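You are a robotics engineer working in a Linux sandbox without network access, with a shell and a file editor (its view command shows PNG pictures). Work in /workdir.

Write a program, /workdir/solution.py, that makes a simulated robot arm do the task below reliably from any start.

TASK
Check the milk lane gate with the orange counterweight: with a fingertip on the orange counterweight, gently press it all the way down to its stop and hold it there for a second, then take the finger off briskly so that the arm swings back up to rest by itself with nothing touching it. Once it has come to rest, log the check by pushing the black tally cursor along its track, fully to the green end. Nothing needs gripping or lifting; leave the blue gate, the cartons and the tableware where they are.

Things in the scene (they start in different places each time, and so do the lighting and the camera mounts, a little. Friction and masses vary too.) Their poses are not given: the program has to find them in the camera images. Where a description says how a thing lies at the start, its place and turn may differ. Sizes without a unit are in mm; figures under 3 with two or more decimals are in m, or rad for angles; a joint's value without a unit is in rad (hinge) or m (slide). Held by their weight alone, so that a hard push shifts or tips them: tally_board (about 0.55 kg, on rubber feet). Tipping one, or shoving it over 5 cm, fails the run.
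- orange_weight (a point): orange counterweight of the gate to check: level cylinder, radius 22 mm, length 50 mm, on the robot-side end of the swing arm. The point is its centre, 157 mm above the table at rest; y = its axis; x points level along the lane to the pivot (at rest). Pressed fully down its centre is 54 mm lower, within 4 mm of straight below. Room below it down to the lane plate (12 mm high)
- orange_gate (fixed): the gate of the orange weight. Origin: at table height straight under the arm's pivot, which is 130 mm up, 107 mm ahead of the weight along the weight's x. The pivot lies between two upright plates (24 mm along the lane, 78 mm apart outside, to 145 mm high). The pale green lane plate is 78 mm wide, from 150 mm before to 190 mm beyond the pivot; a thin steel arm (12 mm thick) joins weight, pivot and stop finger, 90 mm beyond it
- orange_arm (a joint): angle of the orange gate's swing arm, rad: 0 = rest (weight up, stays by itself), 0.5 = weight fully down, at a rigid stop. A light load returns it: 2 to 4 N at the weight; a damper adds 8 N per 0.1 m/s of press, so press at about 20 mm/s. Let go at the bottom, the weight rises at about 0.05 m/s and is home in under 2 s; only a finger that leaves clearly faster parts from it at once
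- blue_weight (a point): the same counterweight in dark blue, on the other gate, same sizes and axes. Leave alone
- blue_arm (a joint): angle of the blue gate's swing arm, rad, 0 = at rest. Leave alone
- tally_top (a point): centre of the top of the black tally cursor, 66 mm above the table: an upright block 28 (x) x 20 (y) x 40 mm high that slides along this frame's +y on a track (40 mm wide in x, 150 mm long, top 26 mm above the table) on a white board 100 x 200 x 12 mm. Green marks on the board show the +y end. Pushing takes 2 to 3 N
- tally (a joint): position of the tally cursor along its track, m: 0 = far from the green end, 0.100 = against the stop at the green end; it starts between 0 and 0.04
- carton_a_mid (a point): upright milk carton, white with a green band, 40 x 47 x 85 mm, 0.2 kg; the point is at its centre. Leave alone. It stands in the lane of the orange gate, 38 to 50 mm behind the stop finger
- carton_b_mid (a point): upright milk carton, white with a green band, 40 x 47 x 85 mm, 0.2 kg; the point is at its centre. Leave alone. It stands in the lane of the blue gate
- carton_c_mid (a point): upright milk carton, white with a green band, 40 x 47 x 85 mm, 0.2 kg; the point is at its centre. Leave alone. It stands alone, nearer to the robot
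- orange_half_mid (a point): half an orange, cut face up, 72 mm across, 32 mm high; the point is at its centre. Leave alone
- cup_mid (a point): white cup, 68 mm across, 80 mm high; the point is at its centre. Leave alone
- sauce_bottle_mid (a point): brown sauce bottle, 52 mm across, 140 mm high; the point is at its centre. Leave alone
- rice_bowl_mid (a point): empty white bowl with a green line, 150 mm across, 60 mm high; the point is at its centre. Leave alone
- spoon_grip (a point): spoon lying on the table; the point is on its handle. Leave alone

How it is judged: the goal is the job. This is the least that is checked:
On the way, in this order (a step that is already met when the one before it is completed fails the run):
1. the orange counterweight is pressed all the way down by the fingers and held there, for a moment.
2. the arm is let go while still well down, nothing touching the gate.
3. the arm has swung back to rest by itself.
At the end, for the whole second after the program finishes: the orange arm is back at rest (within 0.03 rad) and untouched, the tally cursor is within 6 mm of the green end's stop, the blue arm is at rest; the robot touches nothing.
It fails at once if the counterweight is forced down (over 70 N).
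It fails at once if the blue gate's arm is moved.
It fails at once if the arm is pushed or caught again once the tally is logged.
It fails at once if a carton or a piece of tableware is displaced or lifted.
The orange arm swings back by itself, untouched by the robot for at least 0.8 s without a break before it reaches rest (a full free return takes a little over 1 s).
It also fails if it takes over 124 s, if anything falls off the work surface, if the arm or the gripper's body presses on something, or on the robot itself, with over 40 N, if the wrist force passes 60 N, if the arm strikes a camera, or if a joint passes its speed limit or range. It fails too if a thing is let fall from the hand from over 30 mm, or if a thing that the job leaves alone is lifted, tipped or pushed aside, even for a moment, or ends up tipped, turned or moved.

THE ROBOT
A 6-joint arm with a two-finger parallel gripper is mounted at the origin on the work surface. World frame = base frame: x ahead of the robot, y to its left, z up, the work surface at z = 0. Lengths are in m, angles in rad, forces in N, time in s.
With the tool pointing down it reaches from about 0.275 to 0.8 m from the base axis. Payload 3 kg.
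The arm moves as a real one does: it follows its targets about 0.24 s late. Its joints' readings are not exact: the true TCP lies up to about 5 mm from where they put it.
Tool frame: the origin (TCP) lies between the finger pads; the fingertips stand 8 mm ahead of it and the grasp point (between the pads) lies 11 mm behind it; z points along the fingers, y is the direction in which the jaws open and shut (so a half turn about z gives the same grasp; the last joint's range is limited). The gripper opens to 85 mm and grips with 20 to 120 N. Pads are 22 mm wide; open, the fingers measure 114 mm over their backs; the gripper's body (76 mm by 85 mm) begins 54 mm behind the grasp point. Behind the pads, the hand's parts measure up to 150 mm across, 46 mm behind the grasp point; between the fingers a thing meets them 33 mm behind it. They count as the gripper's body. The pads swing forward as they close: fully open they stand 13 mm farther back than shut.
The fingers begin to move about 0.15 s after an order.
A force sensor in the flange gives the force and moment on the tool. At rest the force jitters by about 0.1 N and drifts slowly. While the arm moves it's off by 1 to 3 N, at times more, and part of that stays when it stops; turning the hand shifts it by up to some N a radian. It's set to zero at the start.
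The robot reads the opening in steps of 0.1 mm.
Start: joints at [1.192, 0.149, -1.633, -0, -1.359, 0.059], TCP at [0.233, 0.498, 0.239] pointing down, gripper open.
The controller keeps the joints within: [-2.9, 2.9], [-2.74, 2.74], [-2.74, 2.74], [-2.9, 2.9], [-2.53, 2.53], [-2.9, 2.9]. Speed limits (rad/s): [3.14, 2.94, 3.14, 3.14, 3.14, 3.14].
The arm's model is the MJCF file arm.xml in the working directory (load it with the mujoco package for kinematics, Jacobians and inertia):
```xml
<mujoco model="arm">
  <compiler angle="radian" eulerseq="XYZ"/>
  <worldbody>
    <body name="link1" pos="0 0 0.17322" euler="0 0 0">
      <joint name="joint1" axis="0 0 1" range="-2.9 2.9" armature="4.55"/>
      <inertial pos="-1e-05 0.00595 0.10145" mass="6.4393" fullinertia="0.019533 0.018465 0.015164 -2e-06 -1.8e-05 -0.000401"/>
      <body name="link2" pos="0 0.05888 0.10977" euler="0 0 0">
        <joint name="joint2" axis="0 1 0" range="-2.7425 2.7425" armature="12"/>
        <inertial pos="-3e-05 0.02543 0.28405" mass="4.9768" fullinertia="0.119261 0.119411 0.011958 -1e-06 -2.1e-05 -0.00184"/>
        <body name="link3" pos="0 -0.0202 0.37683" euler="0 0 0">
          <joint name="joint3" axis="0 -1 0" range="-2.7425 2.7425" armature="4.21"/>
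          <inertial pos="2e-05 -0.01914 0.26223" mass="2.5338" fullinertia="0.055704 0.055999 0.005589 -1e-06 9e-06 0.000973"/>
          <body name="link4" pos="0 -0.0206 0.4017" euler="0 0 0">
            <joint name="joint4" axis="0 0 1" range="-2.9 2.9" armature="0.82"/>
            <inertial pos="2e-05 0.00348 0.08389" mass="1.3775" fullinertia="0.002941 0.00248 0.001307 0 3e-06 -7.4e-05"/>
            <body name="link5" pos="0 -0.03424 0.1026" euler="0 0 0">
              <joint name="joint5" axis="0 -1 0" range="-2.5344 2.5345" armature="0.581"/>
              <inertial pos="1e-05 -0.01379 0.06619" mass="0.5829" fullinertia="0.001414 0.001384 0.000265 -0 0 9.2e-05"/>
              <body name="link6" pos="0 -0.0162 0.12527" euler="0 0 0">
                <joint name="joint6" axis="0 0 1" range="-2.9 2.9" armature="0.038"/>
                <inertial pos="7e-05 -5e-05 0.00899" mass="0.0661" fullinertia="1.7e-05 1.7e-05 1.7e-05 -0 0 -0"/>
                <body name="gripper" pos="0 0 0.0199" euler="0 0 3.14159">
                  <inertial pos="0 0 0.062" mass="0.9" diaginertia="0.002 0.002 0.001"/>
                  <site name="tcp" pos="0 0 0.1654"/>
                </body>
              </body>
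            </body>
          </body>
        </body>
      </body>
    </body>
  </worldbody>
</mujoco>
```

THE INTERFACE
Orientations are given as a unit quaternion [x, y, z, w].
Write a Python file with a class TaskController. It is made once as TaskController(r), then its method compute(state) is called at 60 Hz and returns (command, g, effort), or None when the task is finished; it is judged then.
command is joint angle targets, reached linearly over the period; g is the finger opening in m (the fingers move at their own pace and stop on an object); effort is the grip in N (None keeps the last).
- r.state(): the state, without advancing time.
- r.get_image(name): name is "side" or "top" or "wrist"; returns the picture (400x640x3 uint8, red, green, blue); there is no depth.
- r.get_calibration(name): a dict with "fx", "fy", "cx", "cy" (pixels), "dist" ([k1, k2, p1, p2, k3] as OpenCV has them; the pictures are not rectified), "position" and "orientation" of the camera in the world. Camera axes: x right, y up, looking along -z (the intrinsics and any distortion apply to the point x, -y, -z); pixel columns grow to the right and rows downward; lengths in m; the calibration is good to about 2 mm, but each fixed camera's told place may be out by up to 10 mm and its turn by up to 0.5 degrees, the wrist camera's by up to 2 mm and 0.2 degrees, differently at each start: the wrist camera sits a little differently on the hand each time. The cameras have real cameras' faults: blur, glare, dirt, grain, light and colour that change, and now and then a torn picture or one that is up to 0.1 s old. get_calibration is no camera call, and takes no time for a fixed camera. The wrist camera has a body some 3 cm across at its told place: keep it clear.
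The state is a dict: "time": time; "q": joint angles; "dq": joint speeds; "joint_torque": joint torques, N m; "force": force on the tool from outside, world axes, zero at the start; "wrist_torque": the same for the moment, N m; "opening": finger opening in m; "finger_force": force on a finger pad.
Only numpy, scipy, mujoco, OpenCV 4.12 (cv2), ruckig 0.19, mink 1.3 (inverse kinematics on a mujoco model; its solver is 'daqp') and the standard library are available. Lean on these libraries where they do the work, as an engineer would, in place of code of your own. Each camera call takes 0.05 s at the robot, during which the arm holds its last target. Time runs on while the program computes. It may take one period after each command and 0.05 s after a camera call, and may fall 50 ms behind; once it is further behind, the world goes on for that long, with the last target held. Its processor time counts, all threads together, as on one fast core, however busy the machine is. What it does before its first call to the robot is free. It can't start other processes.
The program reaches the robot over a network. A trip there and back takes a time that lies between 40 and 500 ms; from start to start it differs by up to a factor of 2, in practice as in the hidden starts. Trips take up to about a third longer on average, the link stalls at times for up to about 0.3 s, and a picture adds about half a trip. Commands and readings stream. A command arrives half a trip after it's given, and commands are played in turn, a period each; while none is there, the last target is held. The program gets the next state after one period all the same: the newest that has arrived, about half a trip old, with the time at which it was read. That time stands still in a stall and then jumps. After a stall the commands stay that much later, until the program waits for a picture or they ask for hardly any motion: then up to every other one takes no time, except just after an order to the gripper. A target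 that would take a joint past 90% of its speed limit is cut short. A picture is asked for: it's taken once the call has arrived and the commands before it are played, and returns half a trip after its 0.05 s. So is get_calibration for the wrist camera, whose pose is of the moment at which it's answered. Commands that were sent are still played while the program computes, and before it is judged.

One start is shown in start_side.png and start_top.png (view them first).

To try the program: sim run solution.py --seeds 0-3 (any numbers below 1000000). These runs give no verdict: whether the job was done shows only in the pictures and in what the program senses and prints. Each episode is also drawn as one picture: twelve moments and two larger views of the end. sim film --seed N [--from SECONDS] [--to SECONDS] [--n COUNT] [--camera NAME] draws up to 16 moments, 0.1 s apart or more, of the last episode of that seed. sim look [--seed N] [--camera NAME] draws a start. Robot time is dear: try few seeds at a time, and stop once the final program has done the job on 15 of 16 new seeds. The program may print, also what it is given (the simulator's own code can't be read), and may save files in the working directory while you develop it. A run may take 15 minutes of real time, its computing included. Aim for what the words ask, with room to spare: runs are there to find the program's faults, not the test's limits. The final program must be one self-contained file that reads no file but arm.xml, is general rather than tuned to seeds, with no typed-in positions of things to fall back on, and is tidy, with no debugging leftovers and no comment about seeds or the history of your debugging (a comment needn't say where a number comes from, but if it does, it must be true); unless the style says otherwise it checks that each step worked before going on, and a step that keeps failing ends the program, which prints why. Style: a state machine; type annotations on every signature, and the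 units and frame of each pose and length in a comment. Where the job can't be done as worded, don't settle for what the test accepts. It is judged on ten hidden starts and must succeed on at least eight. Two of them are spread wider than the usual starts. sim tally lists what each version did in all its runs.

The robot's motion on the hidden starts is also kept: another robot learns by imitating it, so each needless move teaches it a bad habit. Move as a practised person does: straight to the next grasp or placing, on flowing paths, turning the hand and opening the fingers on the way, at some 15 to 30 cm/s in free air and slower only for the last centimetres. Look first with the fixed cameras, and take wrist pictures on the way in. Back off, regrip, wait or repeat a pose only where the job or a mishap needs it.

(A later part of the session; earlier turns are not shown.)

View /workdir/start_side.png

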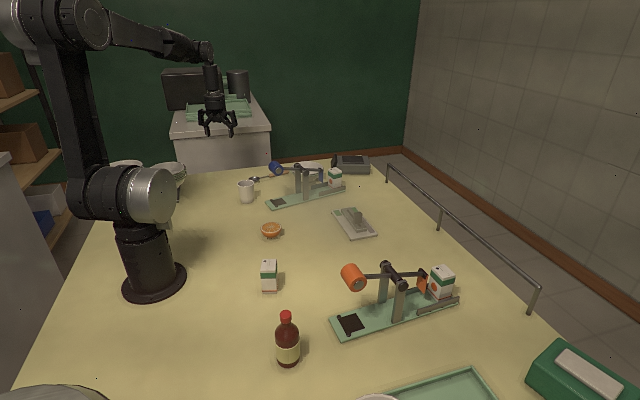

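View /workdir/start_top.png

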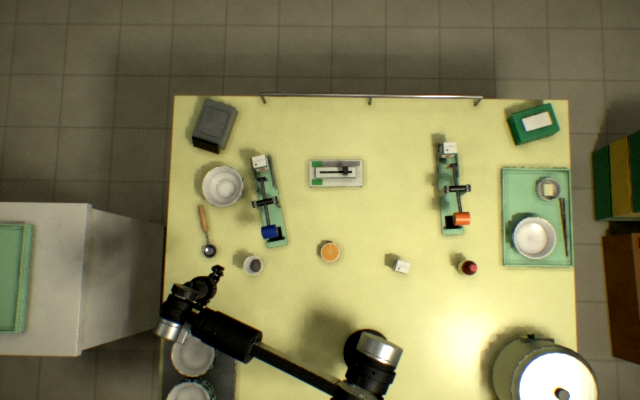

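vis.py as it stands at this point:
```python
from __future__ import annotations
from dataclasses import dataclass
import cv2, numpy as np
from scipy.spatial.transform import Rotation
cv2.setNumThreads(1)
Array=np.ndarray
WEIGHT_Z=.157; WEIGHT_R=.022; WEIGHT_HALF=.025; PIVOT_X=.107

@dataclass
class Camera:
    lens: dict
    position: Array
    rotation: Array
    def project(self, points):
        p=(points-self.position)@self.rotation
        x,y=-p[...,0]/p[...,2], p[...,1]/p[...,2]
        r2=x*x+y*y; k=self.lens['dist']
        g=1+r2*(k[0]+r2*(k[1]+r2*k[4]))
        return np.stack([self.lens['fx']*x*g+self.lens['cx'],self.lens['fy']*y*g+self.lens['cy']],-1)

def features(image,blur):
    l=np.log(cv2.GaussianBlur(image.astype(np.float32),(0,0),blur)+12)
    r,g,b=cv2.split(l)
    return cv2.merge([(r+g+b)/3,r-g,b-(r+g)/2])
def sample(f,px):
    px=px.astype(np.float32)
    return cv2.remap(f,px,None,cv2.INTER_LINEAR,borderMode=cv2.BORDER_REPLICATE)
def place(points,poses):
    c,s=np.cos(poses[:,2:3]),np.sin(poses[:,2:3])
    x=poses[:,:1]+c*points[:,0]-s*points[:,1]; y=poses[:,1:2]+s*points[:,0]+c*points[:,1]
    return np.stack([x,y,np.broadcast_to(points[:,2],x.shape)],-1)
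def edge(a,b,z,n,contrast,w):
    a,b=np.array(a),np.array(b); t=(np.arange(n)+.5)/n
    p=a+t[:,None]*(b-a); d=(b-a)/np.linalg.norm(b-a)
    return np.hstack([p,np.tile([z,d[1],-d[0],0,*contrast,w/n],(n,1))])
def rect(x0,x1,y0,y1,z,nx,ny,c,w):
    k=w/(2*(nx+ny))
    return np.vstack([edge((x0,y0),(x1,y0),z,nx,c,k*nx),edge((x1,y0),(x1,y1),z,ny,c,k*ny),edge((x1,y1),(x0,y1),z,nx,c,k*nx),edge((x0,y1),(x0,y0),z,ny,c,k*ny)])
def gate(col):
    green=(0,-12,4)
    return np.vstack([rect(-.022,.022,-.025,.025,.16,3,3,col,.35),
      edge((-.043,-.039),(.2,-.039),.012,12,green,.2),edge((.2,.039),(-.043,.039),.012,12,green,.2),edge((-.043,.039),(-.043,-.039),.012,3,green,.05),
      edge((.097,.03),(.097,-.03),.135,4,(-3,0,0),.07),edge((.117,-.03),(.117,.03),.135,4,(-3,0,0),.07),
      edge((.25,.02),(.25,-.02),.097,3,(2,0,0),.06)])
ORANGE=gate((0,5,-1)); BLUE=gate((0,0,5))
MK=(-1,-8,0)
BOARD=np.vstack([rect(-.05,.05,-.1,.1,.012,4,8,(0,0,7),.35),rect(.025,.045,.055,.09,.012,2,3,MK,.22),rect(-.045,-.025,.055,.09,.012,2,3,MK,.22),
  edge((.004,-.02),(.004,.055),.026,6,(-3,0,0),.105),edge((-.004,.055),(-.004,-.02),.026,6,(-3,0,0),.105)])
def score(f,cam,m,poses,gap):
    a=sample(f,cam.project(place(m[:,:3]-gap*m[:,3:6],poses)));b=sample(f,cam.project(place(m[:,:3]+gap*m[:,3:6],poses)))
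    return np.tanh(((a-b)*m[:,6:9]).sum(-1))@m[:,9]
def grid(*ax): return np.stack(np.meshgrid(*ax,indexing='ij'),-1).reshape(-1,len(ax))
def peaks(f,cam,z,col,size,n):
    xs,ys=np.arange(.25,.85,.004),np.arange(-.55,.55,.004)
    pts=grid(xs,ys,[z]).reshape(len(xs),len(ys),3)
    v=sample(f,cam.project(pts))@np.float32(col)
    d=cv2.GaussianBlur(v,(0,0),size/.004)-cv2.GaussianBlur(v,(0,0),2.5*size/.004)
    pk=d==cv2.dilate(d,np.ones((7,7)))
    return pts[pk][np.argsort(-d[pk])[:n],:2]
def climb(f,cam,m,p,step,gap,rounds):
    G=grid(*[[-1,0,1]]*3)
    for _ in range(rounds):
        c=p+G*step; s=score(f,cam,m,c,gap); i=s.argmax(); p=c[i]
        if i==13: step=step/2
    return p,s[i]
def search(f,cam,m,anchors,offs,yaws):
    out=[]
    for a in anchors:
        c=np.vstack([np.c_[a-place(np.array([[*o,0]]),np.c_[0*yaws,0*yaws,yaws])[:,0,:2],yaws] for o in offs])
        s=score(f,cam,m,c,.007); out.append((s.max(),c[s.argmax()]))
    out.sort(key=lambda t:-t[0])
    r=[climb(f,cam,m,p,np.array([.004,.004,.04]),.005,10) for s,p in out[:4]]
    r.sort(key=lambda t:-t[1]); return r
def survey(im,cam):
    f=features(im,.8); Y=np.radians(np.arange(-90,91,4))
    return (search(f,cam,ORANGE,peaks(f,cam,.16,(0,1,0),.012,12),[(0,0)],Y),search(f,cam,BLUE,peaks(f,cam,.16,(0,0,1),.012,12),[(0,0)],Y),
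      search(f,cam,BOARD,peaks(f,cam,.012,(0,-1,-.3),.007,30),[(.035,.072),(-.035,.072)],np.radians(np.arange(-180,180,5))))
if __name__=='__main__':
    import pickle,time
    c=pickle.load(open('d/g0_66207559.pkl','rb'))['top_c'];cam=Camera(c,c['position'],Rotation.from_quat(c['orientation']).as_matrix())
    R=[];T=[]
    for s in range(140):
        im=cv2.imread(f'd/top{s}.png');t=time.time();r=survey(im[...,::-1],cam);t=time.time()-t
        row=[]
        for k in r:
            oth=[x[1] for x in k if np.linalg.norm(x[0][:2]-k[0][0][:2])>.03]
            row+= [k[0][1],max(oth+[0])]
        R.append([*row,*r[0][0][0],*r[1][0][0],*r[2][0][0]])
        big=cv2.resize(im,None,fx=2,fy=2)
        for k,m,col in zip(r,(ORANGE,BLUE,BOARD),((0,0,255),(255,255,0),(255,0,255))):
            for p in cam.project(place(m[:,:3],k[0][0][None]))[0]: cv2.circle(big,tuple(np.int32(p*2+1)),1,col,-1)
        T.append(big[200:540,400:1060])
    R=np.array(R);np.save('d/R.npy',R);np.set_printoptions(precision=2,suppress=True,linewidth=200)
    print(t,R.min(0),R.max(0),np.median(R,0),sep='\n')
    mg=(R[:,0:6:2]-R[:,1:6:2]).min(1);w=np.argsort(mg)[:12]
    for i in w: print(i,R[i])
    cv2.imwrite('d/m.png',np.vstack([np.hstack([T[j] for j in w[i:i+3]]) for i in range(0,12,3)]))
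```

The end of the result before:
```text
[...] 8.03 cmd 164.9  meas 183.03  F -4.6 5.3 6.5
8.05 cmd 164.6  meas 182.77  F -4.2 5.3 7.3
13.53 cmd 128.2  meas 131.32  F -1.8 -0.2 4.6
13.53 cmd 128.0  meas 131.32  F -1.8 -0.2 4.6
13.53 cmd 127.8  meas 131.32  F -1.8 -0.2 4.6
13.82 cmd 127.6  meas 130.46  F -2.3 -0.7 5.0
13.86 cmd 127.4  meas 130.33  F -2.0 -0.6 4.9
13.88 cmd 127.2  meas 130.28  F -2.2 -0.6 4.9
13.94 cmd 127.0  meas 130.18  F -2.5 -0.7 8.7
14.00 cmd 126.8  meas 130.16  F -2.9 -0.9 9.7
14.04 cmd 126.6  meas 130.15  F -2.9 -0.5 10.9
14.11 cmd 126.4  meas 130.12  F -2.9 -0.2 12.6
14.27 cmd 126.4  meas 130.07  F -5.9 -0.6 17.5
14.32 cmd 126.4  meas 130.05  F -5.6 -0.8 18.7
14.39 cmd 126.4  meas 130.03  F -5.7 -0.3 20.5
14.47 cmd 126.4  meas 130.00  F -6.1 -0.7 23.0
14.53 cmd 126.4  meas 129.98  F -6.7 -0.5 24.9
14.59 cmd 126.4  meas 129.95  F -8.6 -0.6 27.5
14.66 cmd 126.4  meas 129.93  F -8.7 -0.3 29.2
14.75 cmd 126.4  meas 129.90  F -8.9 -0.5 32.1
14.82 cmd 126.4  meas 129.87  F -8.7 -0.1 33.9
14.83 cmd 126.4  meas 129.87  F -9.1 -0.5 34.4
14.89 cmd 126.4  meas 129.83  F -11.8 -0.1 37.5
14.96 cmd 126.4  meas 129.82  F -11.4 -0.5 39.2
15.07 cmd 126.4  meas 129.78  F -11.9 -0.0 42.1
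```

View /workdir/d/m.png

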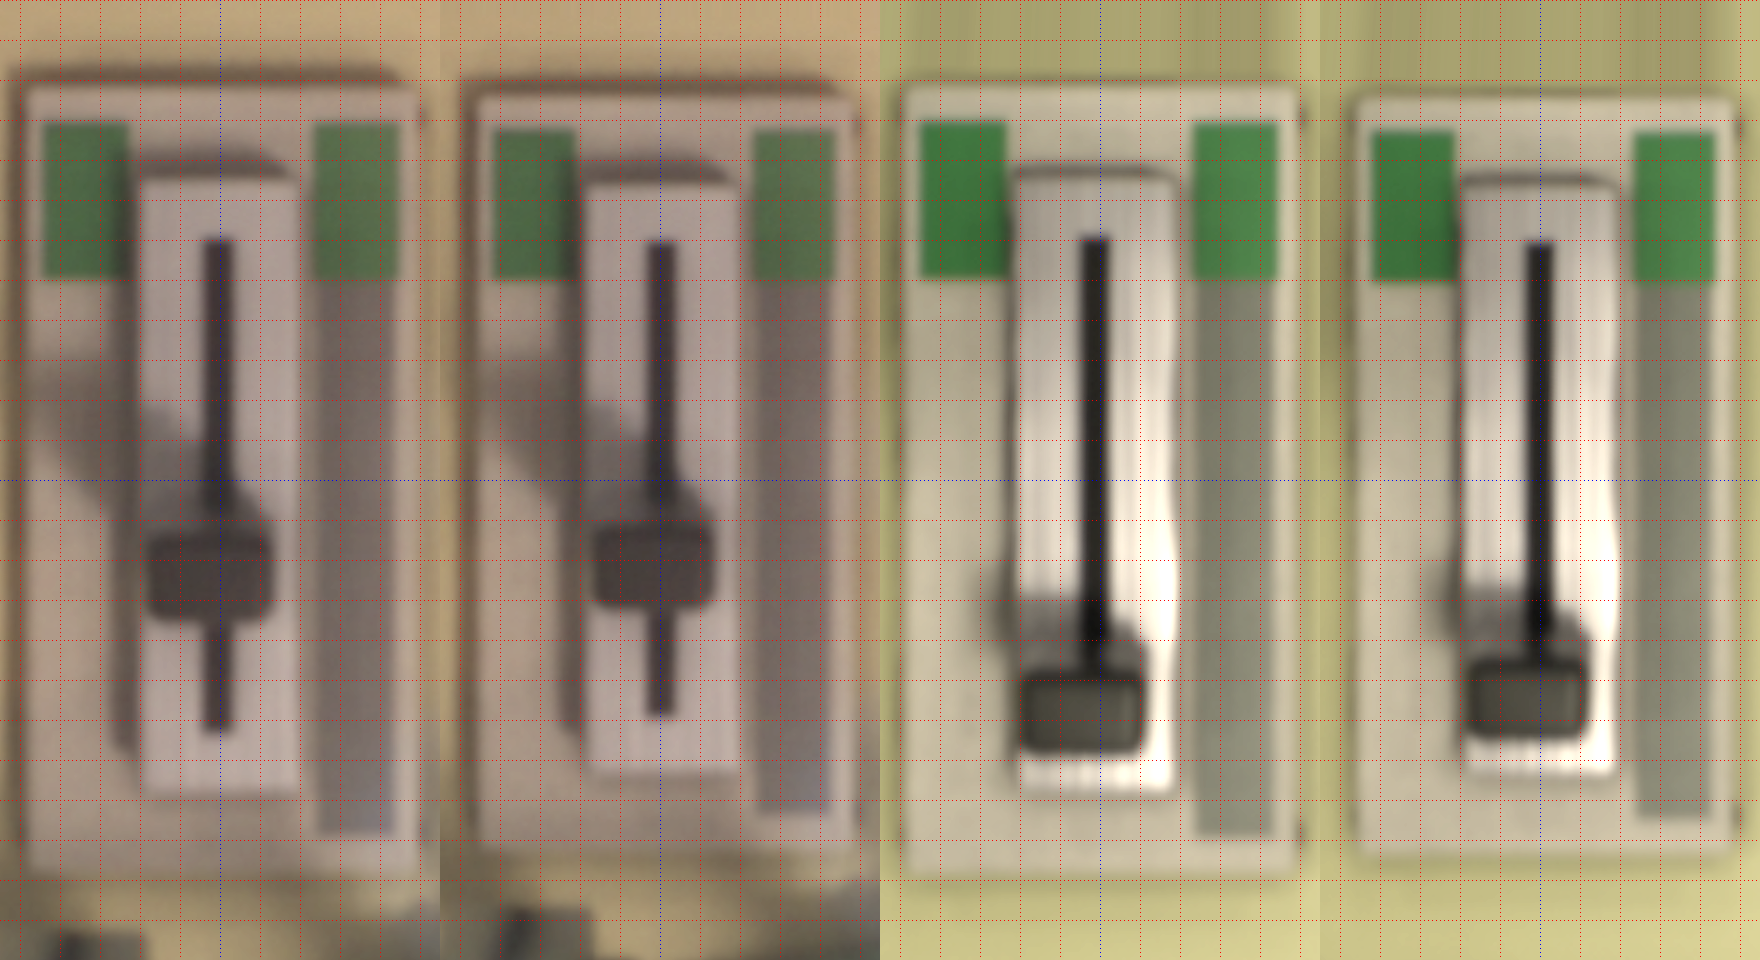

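```bash
cd /workdir; cat > solution.py <<'E'
"""Check the orange lane gate with a fingertip, then log the check on the tally board.

The top camera finds the gates and the board, the wrist camera refines each target on
the way in, and the side camera confirms that the gate's arm has swung back.  The link
is too slow to stop on a force, so each hard stop is predicted from the point of first
touch and only confirmed afterwards.

Units are m, rad, N and s throughout.  Frames:
  world  the robot's base: x ahead, y left, z up, table at z = 0.
  tool   origin at the TCP, z along the fingers, x towards the wrist camera.
  gate   origin on the table under the weight at rest, x along the lane, z up.
  board  origin on the table under the board's centre, y to the green end, z up.
A *placement* is [x, y, yaw] of a gate or board frame in the world.
A *pose* is [x, y, z, yaw, lean] of the TCP in the world: fingers down, tool x heading
along yaw, and the hand leaning over towards that heading by lean.
"""
from __future__ import annotations

import itertools
from dataclasses import dataclass
from enum import Enum, auto
from typing import Any, Callable, Generator, Sequence

import cv2
import mink
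import mujoco
import numpy as np
import ruckig
from scipy.spatial.transform import Rotation

Array = np.ndarray
PERIOD = 1 / 60  # s

# Gate: lengths in m, gate frame.
WEIGHT_Z, WEIGHT_RADIUS, WEIGHT_HALF_LENGTH = 0.157, 0.022, 0.025
PIVOT = np.array([0.107, 0.0, 0.130])
PLATE_Z = 0.012
STROKE = 0.0545  # the weight's way from rest down to its stop
ARC_BULGE = 0.0034  # the weight swings out by this much along -x on that way
GATE_COLUMNS = np.array([  # [x from, x to, half width, height]
    [-0.022, 0.022, 0.025, 0.179],  # weight
    [0.022, 0.095, 0.006, 0.160],  # arm
    [0.093, 0.121, 0.046, 0.147],  # pivot
    [0.121, 0.205, 0.020, 0.135],  # stop finger
    [0.230, 0.300, 0.032, 0.097],  # carton
    [-0.043, 0.297, 0.042, 0.040],  # plate and its rails
])

# Tally: lengths in m, board frame.
BOARD_Z, TRACK_Z, CURSOR_Z = 0.012, 0.026, 0.066
CURSOR_HALF_X, CURSOR_HALF_Y = 0.014, 0.010
CURSOR_END = 0.050  # the cursor's centre runs from y = -CURSOR_END to +CURSOR_END

# Shut hand: lengths in m, tool frame.
TIP_AHEAD, PAD_HALF_WIDTH = 0.008, 0.011
HAND_BOXES = (  # (lower corner, upper corner)
    ((-0.011, -0.015, -0.025), (0.011, 0.015, 0.008)),  # pads
    ((-0.018, -0.045, -0.050), (0.018, 0.045, -0.025)),  # fingers
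    ((-0.020, -0.075, -0.110), (0.020, 0.075, -0.050)),  # knuckles
    ((-0.038, -0.043, -0.190), (0.038, 0.043, -0.065)),  # body
    ((0.055, 0.003, -0.153), (0.091, 0.039, -0.116)),  # wrist camera
)
GRIP = 60.0  # N, keeps the shut fingers stiff

# Motion.
TRAVEL_Z = 0.245  # m, world: TCP height that clears everything on the table
PUSH_Z = 0.053  # m, world: TCP height that puts the tips halfway up the cursor
CLEAR_Z = 0.130  # m, world: TCP height at which the job ends
RUN_UP = 0.012  # m: gap between finger and target where the slow approach begins
PRESS_PRELOAD = 0.0007  # m: how far the target lies beyond the gate's stop
PUSH_PRELOAD = 0.0008  # m: how far the target lies beyond the tally's stop
WANTED_CLEARANCE, LEAST_CLEARANCE = 0.016, 0.004  # m, between hand and gates
TRAVEL_SPEED, PRESS_SPEED, PUSH_SPEED, CREEP_SPEED = 0.28, 0.02, 0.045, 0.0012  # m/s
SETTLE_TIME = 0.3  # s: the arm catches up with its targets before a picture
ANSWER_TIME = 1.3  # s: longest wait for a command to show in the readings
HOLD_TIME = 0.9  # s at the stop as read; the arm's lag makes it a full second

# Checks.
MIN_MATCH = 0.5  # outline score below which a thing does not count as seen
REST_ANGLE = 0.05  # rad: rest, to within what a picture can resolve
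TALLY_TOLERANCE = 0.003  # m short of the stop
FORCE_LIMIT = 25.0  # N
MAX_TRIES = 3


# ------------------------------------------------------------------------------ vision

def grid(*axes: Sequence[float] | Array) -> Array:
    """Every combination of the axes' values, one to a row."""
    return np.stack(np.meshgrid(*axes, indexing="ij"), -1).reshape(-1, len(axes))


def place(points: Array, placements: Array) -> Array:
    """Points (n, 3) of a gate or board frame in the world, for each placement (..., 3)."""
    x, y, yaw = (placements[..., i, None] for i in range(3))
    cos, sin = np.cos(yaw), np.sin(yaw)
    world_x = x + cos * points[:, 0] - sin * points[:, 1]
    world_y = y + sin * points[:, 0] + cos * points[:, 1]
    return np.stack([world_x, world_y, np.broadcast_to(points[:, 2], world_x.shape)], -1)


def unplace(points: Array, placement: Array) -> Array:
    """World points (..., 3) in the frame of a gate or board."""
    return (points - [*placement[:2], 0.0]) @ Rotation.from_euler("z", placement[2]).as_matrix()


class View:
    """A picture and its camera: position (m) and axes in the world.

    The picture is kept as logarithmic (brightness, redness, blueness), whose steps
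    across an edge hardly depend on the strength or the colour of the light.
    """

    def __init__(self, image: Array, lens: dict[str, Any], position: Array, axes: Array) -> None:
        self.lens, self.position, self.axes = lens, position, axes
        smooth = cv2.GaussianBlur(image.astype(np.float32), (0, 0), 0.8)
        red, green, blue = cv2.split(np.log(smooth + 12))
        self.colours = cv2.merge([(red + green + blue) / 3, red - green, blue - (red + green) / 2])

    def project(self, points: Array) -> Array:
        """Pixels of world points (..., 3)."""
        local = (points - self.position) @ self.axes
        x, y = -local[..., 0] / local[..., 2], local[..., 1] / local[..., 2]
        k1, k2, p1, p2, k3 = self.lens["dist"]
        r2 = x * x + y * y
        radial = 1 + r2 * (k1 + r2 * (k2 + r2 * k3))
        u = x * radial + 2 * p1 * x * y + p2 * (r2 + 2 * x * x)
        v = y * radial + 2 * p2 * x * y + p1 * (r2 + 2 * y * y)
        return np.stack([self.lens["fx"] * u + self.lens["cx"],
                         self.lens["fy"] * v + self.lens["cy"]], -1).astype(np.float32)

    def sample(self, points: Array) -> Array:
        """Colours seen at world points (rows, columns, 3)."""
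        return cv2.remap(self.colours, self.project(points), None, cv2.INTER_LINEAR,
                         borderMode=cv2.BORDER_REPLICATE)

    def score(self, outline: Array, placements: Array, gap: float) -> Array:
        """How well (-1 to 1) each placement fits, judged at gap (m) either side of the edges."""
        points, outward, contrast, share = np.split(outline, [3, 6, 9], axis=1)
        inside = self.sample(place(points - gap * outward, placements))
        outside = self.sample(place(points + gap * outward, placements))
        return np.tanh(((inside - outside) * contrast).sum(-1)) @ share[:, 0] / share.sum()

    def climb(self, outline: Array, placement: Array, step: Array,
              gap: float) -> tuple[Array, float]:
        """The best placement nearby, and its score; step is the first stride [m, m, rad]."""
        moves = grid(*[(0, -1, 1)] * 3)
        for _ in range(12):
            scores = self.score(outline, placement + moves * step, gap)
            best = int(scores.argmax())
            placement = placement + moves[best] * step
            if best == 0:
                step = step / 2
        return placement, float(scores[best])


# An outline has one row per edge point: position (m) and outward direction in the
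# thing's frame, the colour step expected from outside to inside, and a share of the score.

def edge(start: Sequence[float], end: Sequence[float], z: float, count: int,
         contrast: Sequence[float], share: float) -> Array:
    """A level edge from start to end (xy, m) at height z (m), the inside on its left."""
    along = np.subtract(end, start)
    points = start + np.outer((np.arange(count) + 0.5) / count, along)
    dx, dy = along / np.linalg.norm(along)
    return np.hstack([points, np.tile([z, dy, -dx, 0, *contrast, share / count], (count, 1))])


def rectangle(xs: Sequence[float], ys: Sequence[float], z: float, spacing: float,
              contrast: Sequence[float], share: float) -> Array:
    """A level rectangle spanning xs and ys at height z, a point every spacing (all m)."""
    corners = np.array([(xs[0], ys[0]), (xs[1], ys[0]), (xs[1], ys[1]), (xs[0], ys[1])])
    sides = [(a, b, np.linalg.norm(b - a)) for a, b in zip(corners, np.roll(corners, -1, 0))]
    around = sum(length for _, _, length in sides)
    return np.vstack([edge(a, b, z, round(length / spacing), contrast, share * length / around)
                      for a, b, length in sides])


def gate_outline(weight_contrast: Sequence[float]) -> Array:
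    """A gate from above: weight, green plate, dark pivot and white carton."""
    green, dark = (0, -12, 4), (-3, 0, 0)
    return np.vstack([
        rectangle((-0.022, 0.022), (-0.025, 0.025), WEIGHT_Z, 0.015, weight_contrast, 0.3),
        edge((-0.043, -0.039), (0.2, -0.039), PLATE_Z, 12, green, 0.18),
        edge((0.2, 0.039), (-0.043, 0.039), PLATE_Z, 12, green, 0.18),
        edge((-0.043, 0.039), (-0.043, -0.039), PLATE_Z, 3, green, 0.08),
        edge((0.097, 0.03), (0.097, -0.03), 0.135, 4, dark, 0.1),
        edge((0.117, -0.03), (0.117, 0.03), 0.135, 4, dark, 0.1),
        edge((0.25, 0.02), (0.25, -0.02), 0.097, 3, (2, 0, 0), 0.06)])


def board_outline(spacing: float, gain: float) -> Array:
    """The board from above: white plate, two green marks and the track's dark slot."""
    white, green, dark = gain * np.array([(0, 0, 7), (-1, -8, 0), (-3, 0, 0)])
    count = round(0.06 / spacing)
    return np.vstack([
        rectangle((-0.05, 0.05), (-0.1, 0.1), BOARD_Z, 2 * spacing, white, 0.34),
        rectangle((0.023, 0.045), (0.05, 0.09), BOARD_Z, spacing, green, 0.23),
        rectangle((-0.045, -0.023), (0.05, 0.09), BOARD_Z, spacing, green, 0.23),
        edge((0.0035, -0.02), (0.0035, 0.055), TRACK_Z, count, dark, 0.1),
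        edge((-0.0035, 0.055), (-0.0035, -0.02), TRACK_Z, count, dark, 0.1)])


def weight_outline(view: View, gate: Array, angle: float = 0.0) -> Array:
    """The orange weight's silhouette in this view, with the gate's arm at angle (rad)."""
    centre = PIVOT + Rotation.from_euler("y", -angle).apply([0, 0, WEIGHT_Z] - PIVOT)
    turn, y = grid(np.linspace(0, 2 * np.pi, 24, endpoint=False), (-1, 1)).T
    rims = centre + np.c_[WEIGHT_RADIUS * np.cos(turn), WEIGHT_HALF_LENGTH * y,
                          WEIGHT_RADIUS * np.sin(turn)]
    hull = rims[cv2.convexHull(view.project(place(rims, gate)), returnPoints=False)[:, 0]]
    sides = np.roll(hull, -1, 0) - hull
    outward = np.cross(sides, hull - unplace(view.position, gate))
    outward *= np.sign((outward * (hull - centre)).sum(1, keepdims=True))
    seen_length = np.linalg.norm(outward, axis=1, keepdims=True)
    contrast = np.tile([0, 3, -0.5], (len(hull), 1))
    return np.vstack([np.hstack([hull + part * sides, outward / seen_length, contrast, seen_length])
                      for part in (1 / 6, 1 / 2, 5 / 6)])


def find_from_above(view: View, outline: Array, spot_colour: Sequence[float], spot_size: float,
                    spots: Array) -> tuple[Array, float]:
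    """Search the robot's reach for a thing; returns its placement and score.

    Candidates are blobs of spot_colour and spot_size (m); spots (n, 3) are the level
    places of such blobs in the thing's own frame.
    """
    cell = 0.004  # m
    xs, ys = np.arange(0.25, 0.82, cell), np.arange(-0.6, 0.6, cell)  # m, world
    plane = grid(xs, ys, [spots[0, 2]]).reshape(len(xs), len(ys), 3)
    colour = view.sample(plane) @ np.float32(spot_colour)
    blobs = (cv2.GaussianBlur(colour, (0, 0), spot_size / cell)
             - cv2.GaussianBlur(colour, (0, 0), 2.5 * spot_size / cell))
    is_peak = blobs == cv2.dilate(blobs, np.ones((7, 7)))
    peaks = plane[is_peak][np.argsort(-blobs[is_peak])[:15 * len(spots)]]

    turns = grid([0], [0], np.radians(np.arange(-180, 180, 4)))
    offsets = np.vstack([np.c_[-place(spot[None], turns)[:, 0, :2], turns[:, 2]] for spot in spots])
    guesses = []
    for peak in peaks:
        placements = offsets + [*peak[:2], 0]
        scores = view.score(outline, placements, 0.007)
        guesses.append((placements[scores.argmax()], scores.max()))
    guesses.sort(key=lambda guess: -guess[1])
    fits = [view.climb(outline, guess, np.array([0.004, 0.004, 0.04]), 0.005)
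            for guess, _ in guesses[:4]]
    return max(fits, key=lambda fit: fit[1])


def survey(view: View) -> list[tuple[Array, float]]:
    """Placement and score of the orange gate, the blue gate and the board."""
    weight = np.array([[0, 0, WEIGHT_Z]])
    marks = np.array([[0.034, 0.07, BOARD_Z], [-0.034, 0.07, BOARD_Z]])
    return [find_from_above(view, gate_outline((0, 5, -1)), (0, 1, 0), 0.012, weight),
            find_from_above(view, gate_outline((0, 0, 5)), (0, 0, 1), 0.012, weight),
            find_from_above(view, board_outline(0.012, 1.0), (0, -1, -0.3), 0.007, marks)]


def best_shift(view: View, outline: Array, placement: Array, reach: float) -> Array:
    """The placement moved by up to reach (m) to where the outline fits best, roughly."""
    shifts = np.arange(-reach, reach, 0.004)
    placements = placement + grid(shifts, shifts, [0])
    return placements[view.score(outline, placements, 0.005).argmax()]


def locate_weight(view: View, gate: Array, reach: float, gap: float) -> tuple[Array, float]:
    """The gate's placement, moved by up to reach (m) onto the weight as seen, and its score."""
    gate = best_shift(view, weight_outline(view, gate), gate, reach)
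    return view.climb(weight_outline(view, gate), gate, np.array([0.002, 0.002, 0]), gap)


def arm_angle(view: View, gate: Array, gap: float) -> tuple[float, float]:
    """The angle (rad) at which the orange gate's arm is seen, and its score."""
    angles = np.r_[np.arange(-0.06, 0.1, 0.01), np.arange(0.1, 0.52, 0.04)]
    scores = [view.score(weight_outline(view, gate, angle), gate[None], gap)[0] for angle in angles]
    return float(angles[np.argmax(scores)]), float(max(scores))


def locate_tally(view: View, board: Array, reach: float) -> tuple[Array, float, float]:
    """From a wrist view: board placement, the cursor's y (m, board frame) and the lower score."""
    rough, fine = (outline[outline[:, 1] > -0.03]  # the hand may hide the rest
                   for outline in (board_outline(0.012, 1.0), board_outline(0.004, 0.7)))
    board = best_shift(view, rough, board, reach)
    board, board_score = view.climb(fine, board, np.array([0.002, 0.002, 0.02]), 0.0025)

    x, y, dark = CURSOR_HALF_X, CURSOR_HALF_Y, (-2, 0, 0)
    cursor = np.vstack([  # the top's edges that stand out against the track, beside the slot
        edge((-x + 0.002, -y), (-0.006, -y), CURSOR_Z, 4, dark, 0.3),
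        edge((0.006, -y), (x - 0.002, -y), CURSOR_Z, 4, dark, 0.3),
        edge((x, -y), (x, y), CURSOR_Z, 8, dark, 0.2),
        edge((-x, y), (-x, -y), CURSOR_Z, 8, dark, 0.2)])
    along = np.arange(-CURSOR_END - 0.005, CURSOR_END + 0.005, 0.00025)
    placements = place(grid([0], along, [0]), board)
    placements[:, 2] = board[2]
    scores = view.score(cursor, placements, 0.002)
    return board, float(along[scores.argmax()]), min(board_score, float(scores.max()))


# ------------------------------------------------------------------------------ motion

def tool_axes(pose: Array) -> Array:
    """The tool's axes in the world at a pose."""
    return Rotation.from_euler("ZY", pose[3:]).as_matrix() @ np.diag([1.0, -1.0, -1.0])


def hand_pose(placement: Array, x: float, y: float, z: float, lean: float = 0.0) -> Array:
    """The pose at (x, y, z) (m) of a gate or board frame, heading along that frame's y."""
    position = place(np.array([[x, y, z]]), placement)[0]
    return np.array([*position, placement[2] + np.pi / 2, lean])


def upward(height: float) -> Array:
    """The change of pose that raises the hand by height (m)."""
    return np.array([0, 0, height, 0, 0])


def level(change: Array) -> Array:
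    """A change of pose without its change of height."""
    return change - upward(change[2])


class Leg:
    """A straight, jerk-limited change of pose.  Legs that overlap in time add up to a curve."""

    TURN_RADIUS = 0.2  # m: weighs turning against travel

    def __init__(self, change: Array, speed: float, delay: float = 0.0,
                 acceleration: float = 0.9, jerk: float = 6.0) -> None:
        self.length = max(np.linalg.norm(change[:3]),
                          self.TURN_RADIUS * np.linalg.norm(change[3:]), 1e-6)  # m
        self.direction = change / self.length
        self.delay = delay  # s
        self.done = False
        self._generator = ruckig.Ruckig(1, PERIOD)
        self._input, self._output = ruckig.InputParameter(1), ruckig.OutputParameter(1)
        self._input.max_velocity = [speed]
        self._input.max_acceleration = [acceleration]
        self._input.max_jerk = [jerk]
        self._input.target_position = [self.length]
        trajectory = ruckig.Trajectory(1)
        self._generator.calculate(self._input, trajectory)
        self.end_time = delay + trajectory.duration  # s

    def extend(self, distance: float) -> None:
        """Move the leg's end on by distance (m), also while under way."""
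        self.length += distance
        self._input.target_position = [self.length]
        self.done = False

    def step(self) -> Array:
        """The change of pose over the next period."""
        self.delay -= PERIOD
        before = self._input.current_position[0]
        if self.delay < 0 and not self.done:
            self.done = self._generator.update(self._input, self._output) != ruckig.Result.Working
            self._output.pass_to_input(self._input)
        return (self._input.current_position[0] - before) * self.direction


@dataclass
class Touch:
    """A step in the resisting force along a slow, straight move."""

    last_free: float  # m along the move: last reading before the step
    first_loaded: float  # m along the move: first reading after it
    rise: float  # N
    load: float  # N: mean force after the step


def find_touch(trace: dict[float, tuple[float, float]]) -> Touch | None:
    """Fit one step to readings {time: (way in m, resisting force in N)}."""
    if len(trace) < 10:
        return None
    way, force = np.array(list(trace.values())).T
    before = np.arange(1, len(force))
    mean_before = np.cumsum(force)[:-1] / before
    mean_after = np.cumsum(force[::-1])[-2::-1] / before[::-1]
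    i = int(((mean_after - mean_before) * np.sqrt(before * before[::-1])).argmax())
    return Touch(way[i], way[i + 1], mean_after[i] - mean_before[i], mean_after[i])


def finger_lead(lean: float) -> float:
    """How far (m, level) the cursor's face is ahead of the TCP when the pads' side touches it."""
    if lean <= 0:  # the tips' corner touches the face
        return PAD_HALF_WIDTH * np.cos(lean) - TIP_AHEAD * np.sin(lean)
    return PAD_HALF_WIDTH / np.cos(lean) + (CURSOR_Z - PUSH_Z) * np.tan(lean)


def pushing_pose(board: Array, cursor: float, lean: float) -> Array:
    """The pose that touches the back of the cursor when its centre is at y = cursor (m)."""
    return hand_pose(board, 0, cursor - CURSOR_HALF_Y - finger_lead(lean), PUSH_Z, lean)


def hand_points() -> Array:
    """Points (m, tool frame) that cover the surfaces of the hand's boxes."""
    points = []
    for low, high in np.array(HAND_BOXES):
        box = grid(*[np.linspace(a, b, int((b - a) / 0.014) + 2) for a, b in zip(low, high)])
        points.append(box[(np.isclose(box, low) | np.isclose(box, high)).any(1)])
    return np.vstack(points)


HAND_POINTS = hand_points()


def clearance(pose: Array, gates: Sequence[Array]) -> float:
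    """Distance (m) from hand to gates.  These count as solid below, so higher poses are safer."""
    points = pose[:3] + HAND_POINTS @ tool_axes(pose).T
    x, y, z = np.vstack([unplace(points, gate) for gate in gates]).T[:, :, None]
    start, end, half_width, height = GATE_COLUMNS.T
    beyond = np.stack([np.maximum(start - x, x - end), np.abs(y) - half_width, z - height])
    return float(np.sqrt((np.maximum(beyond, 0) ** 2).sum(0).min()))


def plan_push(board: Array, cursor: float, gates: Sequence[Array]) -> tuple[Array, Array, float]:
    """First and last pose of the push, leaning as little as the gates allow; its clearance (m)."""
    poses, gaps = [], []
    for y, leans in ((cursor - RUN_UP, range(-10, 36, 5)), (CURSOR_END, range(-25, 16, 5))):
        poses.append({lean: pushing_pose(board, y, np.radians(lean)) for lean in leans})
        gaps.append({lean: min(clearance(pose, gates), WANTED_CLEARANCE)
                     for lean, pose in poses[-1].items()})
    options = sorted(itertools.product(*poses), key=lambda leans: (
        -min(gaps[0][leans[0]], gaps[1][leans[1]]), abs(leans[0]) + abs(leans[1] - leans[0])))
    plans = []
    for first, last in options[:6]:
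        start, end = poses[0][first], poses[1][last]
        between = [clearance(start + part * (end - start), gates) for part in (0.25, 0.5, 0.75)]
        plans.append((start, end, min(gaps[0][first], gaps[1][last], *between)))
        if plans[-1][2] >= WANTED_CLEARANCE:
            break
    return max(plans, key=lambda plan: plan[2])


# ----------------------------------------------------------------------- state machine

class State(Enum):
    SURVEY = auto()
    SIGHT_WEIGHT = auto()
    PRESS = auto()
    HOLD = auto()
    RELEASE = auto()
    WATCH_RETURN = auto()
    SIGHT_TALLY = auto()
    PUSH = auto()
    CHECK_TALLY = auto()
    DONE = auto()
    FAILED = auto()


Motion = Generator[None, None, None]  # yields once a period
Step = Generator[None, None, State]  # the same, and returns the next state


class TaskController:
    """Runs one generator per state; each yields once a period with self.pose as the target."""

    def __init__(self, r: Any) -> None:
        self.robot = r
        model = mujoco.MjModel.from_xml_path("arm.xml")
        self.target, self.measured = mink.Configuration(model), mink.Configuration(model)
        self.ik_task = mink.FrameTask("tcp", "site", position_cost=1.0, orientation_cost=1.0)
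        self.reading: dict[str, Any] = r.state()
        self.target.update(self.reading["q"])
        position, axes = self._tool_frame()
        self.pose = np.array([*position, np.arctan2(axes[1, 0], axes[0, 0]), 0.0])  # as sent

        self.wrist_lens: dict[str, Any] = r.get_calibration("wrist")
        self.wrist_offset = axes.T @ (self.wrist_lens["position"] - position)  # m, tool frame
        self.wrist_axes = axes.T @ Rotation.from_quat(self.wrist_lens["orientation"]).as_matrix()

        self.gate, self.board = np.zeros(3), np.zeros(3)  # placements, the latest estimates
        self.gates_by_board: list[Array] = []  # both gates' placements, board frame
        self.gate_from_side: Array | None = None  # placement as the side camera sees it
        self.cursor = 0.0  # m, board frame y
        self.height_error = 0.0  # m: true TCP height less the one read
        self.stop_force = 0.0  # N, world z: more than this means the weight is on its stop
        self.release_time = 0.0  # s
        self.at_rest = False
        self.failures = dict.fromkeys(State, 0)
        self.program = self._run()

    def compute(self, state: dict[str, Any]) -> tuple[Array, float, float] | None:
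        """Joint targets, finger opening (m) and grip (N) for the next period; None at the end."""
        self.reading = state
        try:
            next(self.program)
        except StopIteration:
            return None
        self.ik_task.set_target(mink.SE3.from_rotation_and_translation(
            mink.SO3.from_matrix(tool_axes(self.pose)), self.pose[:3]))
        for _ in range(2):
            velocity = mink.solve_ik(self.target, [self.ik_task], PERIOD, "daqp", 1e-8)
            self.target.integrate_inplace(velocity, PERIOD)
        return self.target.q.copy(), 0.0, GRIP

    def _run(self) -> Motion:
        steps: dict[State, Callable[[], Step]] = {
            State.SURVEY: self._survey, State.SIGHT_WEIGHT: self._sight_weight,
            State.PRESS: self._press, State.HOLD: self._hold, State.RELEASE: self._release,
            State.WATCH_RETURN: self._watch_return, State.SIGHT_TALLY: self._sight_tally,
            State.PUSH: self._push, State.CHECK_TALLY: self._check_tally}
        self.state = State.SURVEY
        while self.state in steps:
            self.state = yield from steps[self.state]()

    def _retry(self, state: State, reason: str) -> State:
        """The state to go on with after the present one failed."""
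        self.failures[self.state] += 1
        if self.failures[self.state] >= MAX_TRIES:
            print(f"Giving up in {self.state.name}: {reason}")
            return State.FAILED
        print(f"{self.state.name}: {reason}; trying again")
        return state

    # Sensing.

    def _tool_frame(self) -> tuple[Array, Array]:
        """TCP position (m) and tool axes in the world, by the joints' readings."""
        self.measured.update(self.reading["q"])
        frame = self.measured.get_transform_frame_to_world("tcp", "site")
        return frame.translation(), frame.rotation().as_matrix()

    def _overloaded(self) -> bool:
        return bool(np.linalg.norm(self.reading["force"]) > FORCE_LIMIT)

    def _fixed_view(self, name: str) -> View:
        lens = self.robot.get_calibration(name)
        return View(self.robot.get_image(name), lens, lens["position"],
                    Rotation.from_quat(lens["orientation"]).as_matrix())

    def _wrist_view(self) -> Generator[None, None, View]:
        yield from self._wait(SETTLE_TIME)
        image = self.robot.get_image("wrist")
        self.reading = self.robot.state()
        position, axes = self._tool_frame()
        position = position + axes @ self.wrist_offset + [0, 0, self.height_error]
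        return View(image, self.wrist_lens, position, axes @ self.wrist_axes)

    # Moving.

    def _move(self, *legs: Leg, until: Callable[[], bool] = lambda: False) -> Motion:
        """Play the legs to their ends, or until the condition holds."""
        while not until() and not all(leg.done for leg in legs):
            self.pose = self.pose + sum(leg.step() for leg in legs)
            yield

    def _wait(self, duration: float, until: Callable[[], bool] = lambda: False) -> Motion:
        for _ in range(round(duration / PERIOD)):
            if until():
                return
            yield

    def _lift_to(self, pose: Array) -> Motion:
        """Rise briskly to the height of a pose, curving over to it once well off the work."""
        change = pose - self.pose
        yield from self._move(Leg(upward(change[2]), 0.3, acceleration=3.0, jerk=40.0),
                              Leg(level(change), TRAVEL_SPEED, delay=0.2))

    def _weight_lookout(self) -> Array:
        """The pose that shows the wrist camera the weight, just ahead of the fingers."""
        return hand_pose(self.gate, 0, -0.02, TRAVEL_Z)

    def _tally_lookout(self) -> Array:
        """The pose that shows the wrist camera the whole board."""
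        return hand_pose(self.board, 0, -0.027, TRAVEL_Z)

    # States.

    def _survey(self) -> Step:
        """Find gates and board with the fixed cameras, then fly to the weight."""
        found = survey(self._fixed_view("top"))
        for name, (_, score) in zip(("orange gate", "blue gate", "tally board"), found):
            if score < MIN_MATCH:
                return self._retry(State.SURVEY, f"the top camera does not show the {name}")
        self.gate, blue_gate, self.board = (placement for placement, _ in found)
        self.gates_by_board = [np.r_[unplace(gate, self.board)[:2], gate[2] - self.board[2]]
                               for gate in (self.gate, blue_gate)]
        from_side, score = locate_weight(self._fixed_view("side"), self.gate, 0.06, 0.005)
        self.gate_from_side = from_side if score >= MIN_MATCH else None
        yield from self._move(Leg(self._weight_lookout() - self.pose, TRAVEL_SPEED))
        return State.SIGHT_WEIGHT

    def _sight_weight(self) -> Step:
        """Refine the weight's place with the wrist camera."""
        view = yield from self._wrist_view()
        gate, score = locate_weight(view, self.gate, 0.04, 0.003)
        if score < MIN_MATCH:
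            return self._retry(State.SIGHT_WEIGHT, "the wrist camera does not show the weight")
        self.gate = gate
        return State.PRESS

    def _press(self) -> Step:
        """Come down on the weight and press it to the stop, one stroke below first touch."""
        touch_z = WEIGHT_Z + WEIGHT_RADIUS + TIP_AHEAD - self.height_error  # m, TCP as read
        change = hand_pose(self.gate, -ARC_BULGE / 2, 0, touch_z + RUN_UP) - self.pose
        across = Leg(level(change), 0.15)
        down = Leg(upward(change[2]), 0.2, delay=max(across.end_time - 0.5, 0))
        press = Leg(upward(-STROKE), PRESS_SPEED, delay=down.end_time - 0.15)  # ends RUN_UP short
        trace: dict[float, tuple[float, float]] = {}

        def past_touch() -> bool:
            depth = touch_z - self._tool_frame()[0][2]  # m below the expected touch
            if depth > -RUN_UP:
                trace[self.reading["time"]] = (depth, self.reading["force"][2])
            return depth > RUN_UP or self._overloaded()

        yield from self._move(across, down, press, until=past_touch)
        yield from self._wait(ANSWER_TIME, until=past_touch)
        touch = find_touch(trace)
        if touch is None or touch.rise < 2.0 or self._overloaded():
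            yield from self._lift_to(self._weight_lookout())
            yield from self._wait(2.0)
            return self._retry(State.SIGHT_WEIGHT, "the finger did not land on the weight")
        self.height_error += (touch.last_free + touch.first_loaded) / 2
        self.stop_force = touch.load + 2.0
        press.extend(RUN_UP + touch.last_free + PRESS_PRELOAD)
        yield from self._move(press, until=self._overloaded)
        return State.HOLD

    def _hold(self) -> Step:
        """Feel the stop, creeping on if it has not been met yet, and stay on it."""
        def on_stop() -> bool:
            return self.reading["force"][2] > self.stop_force

        yield from self._wait(ANSWER_TIME, until=on_stop)
        yield from self._move(Leg(upward(-0.008), CREEP_SPEED), until=on_stop)
        z = self._tool_frame()[0][2]  # m, TCP as read
        weight_drop = WEIGHT_Z + WEIGHT_RADIUS + TIP_AHEAD - self.height_error - z  # m
        if not on_stop() or weight_drop < STROKE - 0.005:
            yield from self._lift_to(self._weight_lookout())
            yield from self._wait(2.0)
            return self._retry(State.SIGHT_WEIGHT, "the weight did not come down to its stop")
        ease = Leg(upward(max(z - 1.3 * PRESS_PRELOAD - self.pose[2], 0)), PRESS_SPEED)
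        yield from self._move(ease)
        yield from self._wait(HOLD_TIME - ease.end_time)
        return State.RELEASE

    def _release(self) -> Step:
        """Let go briskly and, if the side camera can watch the arm, fly on to the board."""
        self.release_time = self.reading["time"]
        if self.gate_from_side is None:
            return State.WATCH_RETURN
        yield from self._lift_to(self._tally_lookout())
        return State.SIGHT_TALLY

    def _watch_return(self) -> Step:
        """Confirm with the wrist camera that the arm is back at rest, then fly to the board."""
        yield from self._lift_to(self._weight_lookout())
        yield from self._wait(2.0, until=lambda: self.reading["time"] > self.release_time + 1.8)
        angle, score = arm_angle((yield from self._wrist_view()), self.gate, 0.003)
        if score < MIN_MATCH or angle > 2 * REST_ANGLE:  # height shows poorly from above
            return self._retry(State.WATCH_RETURN, "the gate's arm is not back at rest")
        self.at_rest = True
        yield from self._move(Leg(self._tally_lookout() - self.pose, TRAVEL_SPEED))
        return State.SIGHT_TALLY

    def _seen_at_rest(self) -> bool:
        angle, score = arm_angle(self._fixed_view("side"), self.gate_from_side, 0.005)
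        return score >= 0.8 * MIN_MATCH and angle <= REST_ANGLE

    def _sight_tally(self) -> Step:
        """Refine board and cursor with the wrist camera, and confirm that the arm is at rest."""
        board, cursor, score = locate_tally((yield from self._wrist_view()), self.board, 0.04)
        if score < 0.6 * MIN_MATCH:
            return self._retry(State.SIGHT_TALLY, "the wrist camera does not show the cursor")
        self.board, self.cursor = board, cursor
        self.at_rest = self.at_rest or any(self._seen_at_rest() for _ in range(MAX_TRIES))
        return State.PUSH if self.at_rest else State.WATCH_RETURN

    def _push(self) -> Step:
        """Come down behind the cursor, push it the rest of its way from first touch, and leave."""
        gates = [np.r_[place(gate[None], self.board)[0, :2], gate[2] + self.board[2]]
                 for gate in self.gates_by_board]
        start, end, gap = plan_push(self.board, self.cursor, gates)
        if gap < LEAST_CLEARANCE:
            return self._retry(State.SIGHT_TALLY, "the gates leave no room for the hand")
        change = start - self.pose - upward(self.height_error)
        across = Leg(level(change), 0.2)
        down = Leg(upward(change[2]), TRAVEL_SPEED)
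        down.delay = max(across.end_time + 0.3 - down.end_time, 0)
        push = Leg(end - start, PUSH_SPEED, delay=down.delay + down.end_time - 0.1)
        heading = np.array([np.cos(start[3]), np.sin(start[3]), 0])
        trace: dict[float, tuple[float, float]] = {}

        def past_touch() -> bool:
            position, axes = self._tool_frame()
            lean = np.arcsin(-axes[2, 0])
            way = (position - pushing_pose(self.board, self.cursor, lean)[:3]) @ heading  # m
            if position[2] + self.height_error > CURSOR_Z:
                return self._overloaded()
            if way > 0.002 - RUN_UP:
                trace[self.reading["time"]] = (way, -self.reading["force"] @ heading)
            return way > RUN_UP or self._overloaded()

        yield from self._move(across, down, push, until=past_touch)
        touch = find_touch(trace)
        if not self._overloaded():
            if touch and touch.rise > 1.2 and touch.first_loaded - touch.last_free < 0.003:
                push.extend(np.clip((touch.last_free + touch.first_loaded) / 2, -0.005, 0.005))
            push.extend(PUSH_PRELOAD)
            yield from self._move(push, until=self._overloaded)
            yield from self._wait(0.2)  # the lagging arm gets to the end before it turns back
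        yield from self._move(Leg(np.r_[-0.01 * heading, 0, 0], 0.1),
                              Leg(upward(CLEAR_Z - self.pose[2]), 0.2, delay=0.12))
        return State.CHECK_TALLY

    def _check_tally(self) -> Step:
        """Confirm with the wrist camera that the cursor is at the green end."""
        board, cursor, score = locate_tally((yield from self._wrist_view()), self.board, 0.016)
        if score < 0.6 * MIN_MATCH:
            return self._retry(State.CHECK_TALLY, "the wrist camera does not show the cursor")
        self.board, self.cursor = board, cursor
        if cursor < CURSOR_END - TALLY_TOLERANCE:
            return self._retry(State.PUSH, f"the cursor is {CURSOR_END - cursor:.4f} m short")
        print("Gate checked and tally logged")
        return State.DONE
E
cat > off.py <<'E'
from solution import *
import pickle,time
d=pickle.load(open('d/g0_66207559.pkl','rb'))
def V(im,c): return View(im[...,::-1],c,c['position'],Rotation.from_quat(c['orientation']).as_matrix())
R=[]
for s in range(140):
    t=time.time();f=survey(V(cv2.imread(f'd/top{s}.png'),d['top_c']));t1=time.time()-t
    (g,a),(b,bb),(T,c)=f
    gs,sc=locate_weight(V(cv2.imread(f'd/side{s}.png'),d['side_c']),g,.1,.005)
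    t=time.time();p=plan_push(T,-.05,[g,b]);t2=time.time()-t
    pc=min(clearance(hand_pose(g,0,0,z),[b]) for z in (.133,))
    R.append([s,a,bb,c,sc,np.degrees(p[0][4]),np.degrees(p[1][4]),p[2]*1e3,pc*1e3,t1,t2,*g,*b,*T])
R=np.array(R);np.set_printoptions(precision=2,suppress=True,linewidth=200)
O=np.load('d/R.npy')[:,6:];print('diff',np.abs(O-R[:,11:]).max(0))
print(R.min(0),R.max(0),np.median(R,0),sep='\n');print(R[(R[:,5]!=0)|(R[:,6]!=0)|(R[:,8]<25)|(R[:,1:5].min(1)<.6),:11])
E
python off.py
```

```text
diff [0.01 0.01 0.11 0.01 0.01 0.13 0.   0.   0.01]
[ 0.    0.6   0.61  0.58  0.22  0.    0.   10.05  0.    0.09  0.    0.34 -0.4  -0.68  0.35 -0.43 -0.62  0.43 -0.36 -0.7 ]
[139.     0.93   0.98   0.99   0.92  35.    15.    16.   634.18   0.1    0.01   0.59   0.48   0.67   0.61   0.43   0.82   0.7    0.4    0.67]
[ 69.5    0.84   0.89   0.94   0.81   0.     0.    16.   290.16   0.09   0.     0.46  -0.02   0.04   0.47   0.     0.03   0.56  -0.03   0.02]
[[  0.     0.81   0.9    0.58   0.84   0.     0.    16.   192.79   0.1    0.  ]
 [ 15.     0.89   0.86   0.95   0.43   0.     0.    16.   571.44   0.09   0.  ]
 [ 21.     0.84   0.82   0.94   0.33   0.     0.    16.   603.27   0.09   0.  ]
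 [ 28.     0.89   0.87   0.93   0.85  10.    10.    16.   267.44   0.09   0.  ]
 [ 29.     0.85   0.89   0.97   0.59   0.     0.    16.   317.37   0.09   0.  ]
 [ 61.     0.92   0.87   0.95   0.79  10.    10.    16.   332.82   0.09   0.  ]
 [ 71.     0.91   0.87   0.95   0.54   0.     0.    16.   442.47   0.09   0.  ]
 [ 74.     0.84   0.89   0.92   0.58   0.     0.    16.   438.33   0.09   0.  ]
 [ 76.     0.79   0.92   0.91   0.76   5.     5.    16.   504.18   0.09   0.  ]
 [ 94.     0.68   0.79   0.89   0.22   0.     0.    16.     0.     0.09   0.  ]
 [107.     0.85   0.93   0.96   0.77  35.    15.    10.05 222.92   0.09   0.01]
 [114.     0.84   0.94   0.99   0.58   0.     0.    16.   192.76   0.09   0.  ]
 [119.     0.83   0.86   0.93   0.59   0.     0.    16.   315.37   0.09   0.  ]]
```

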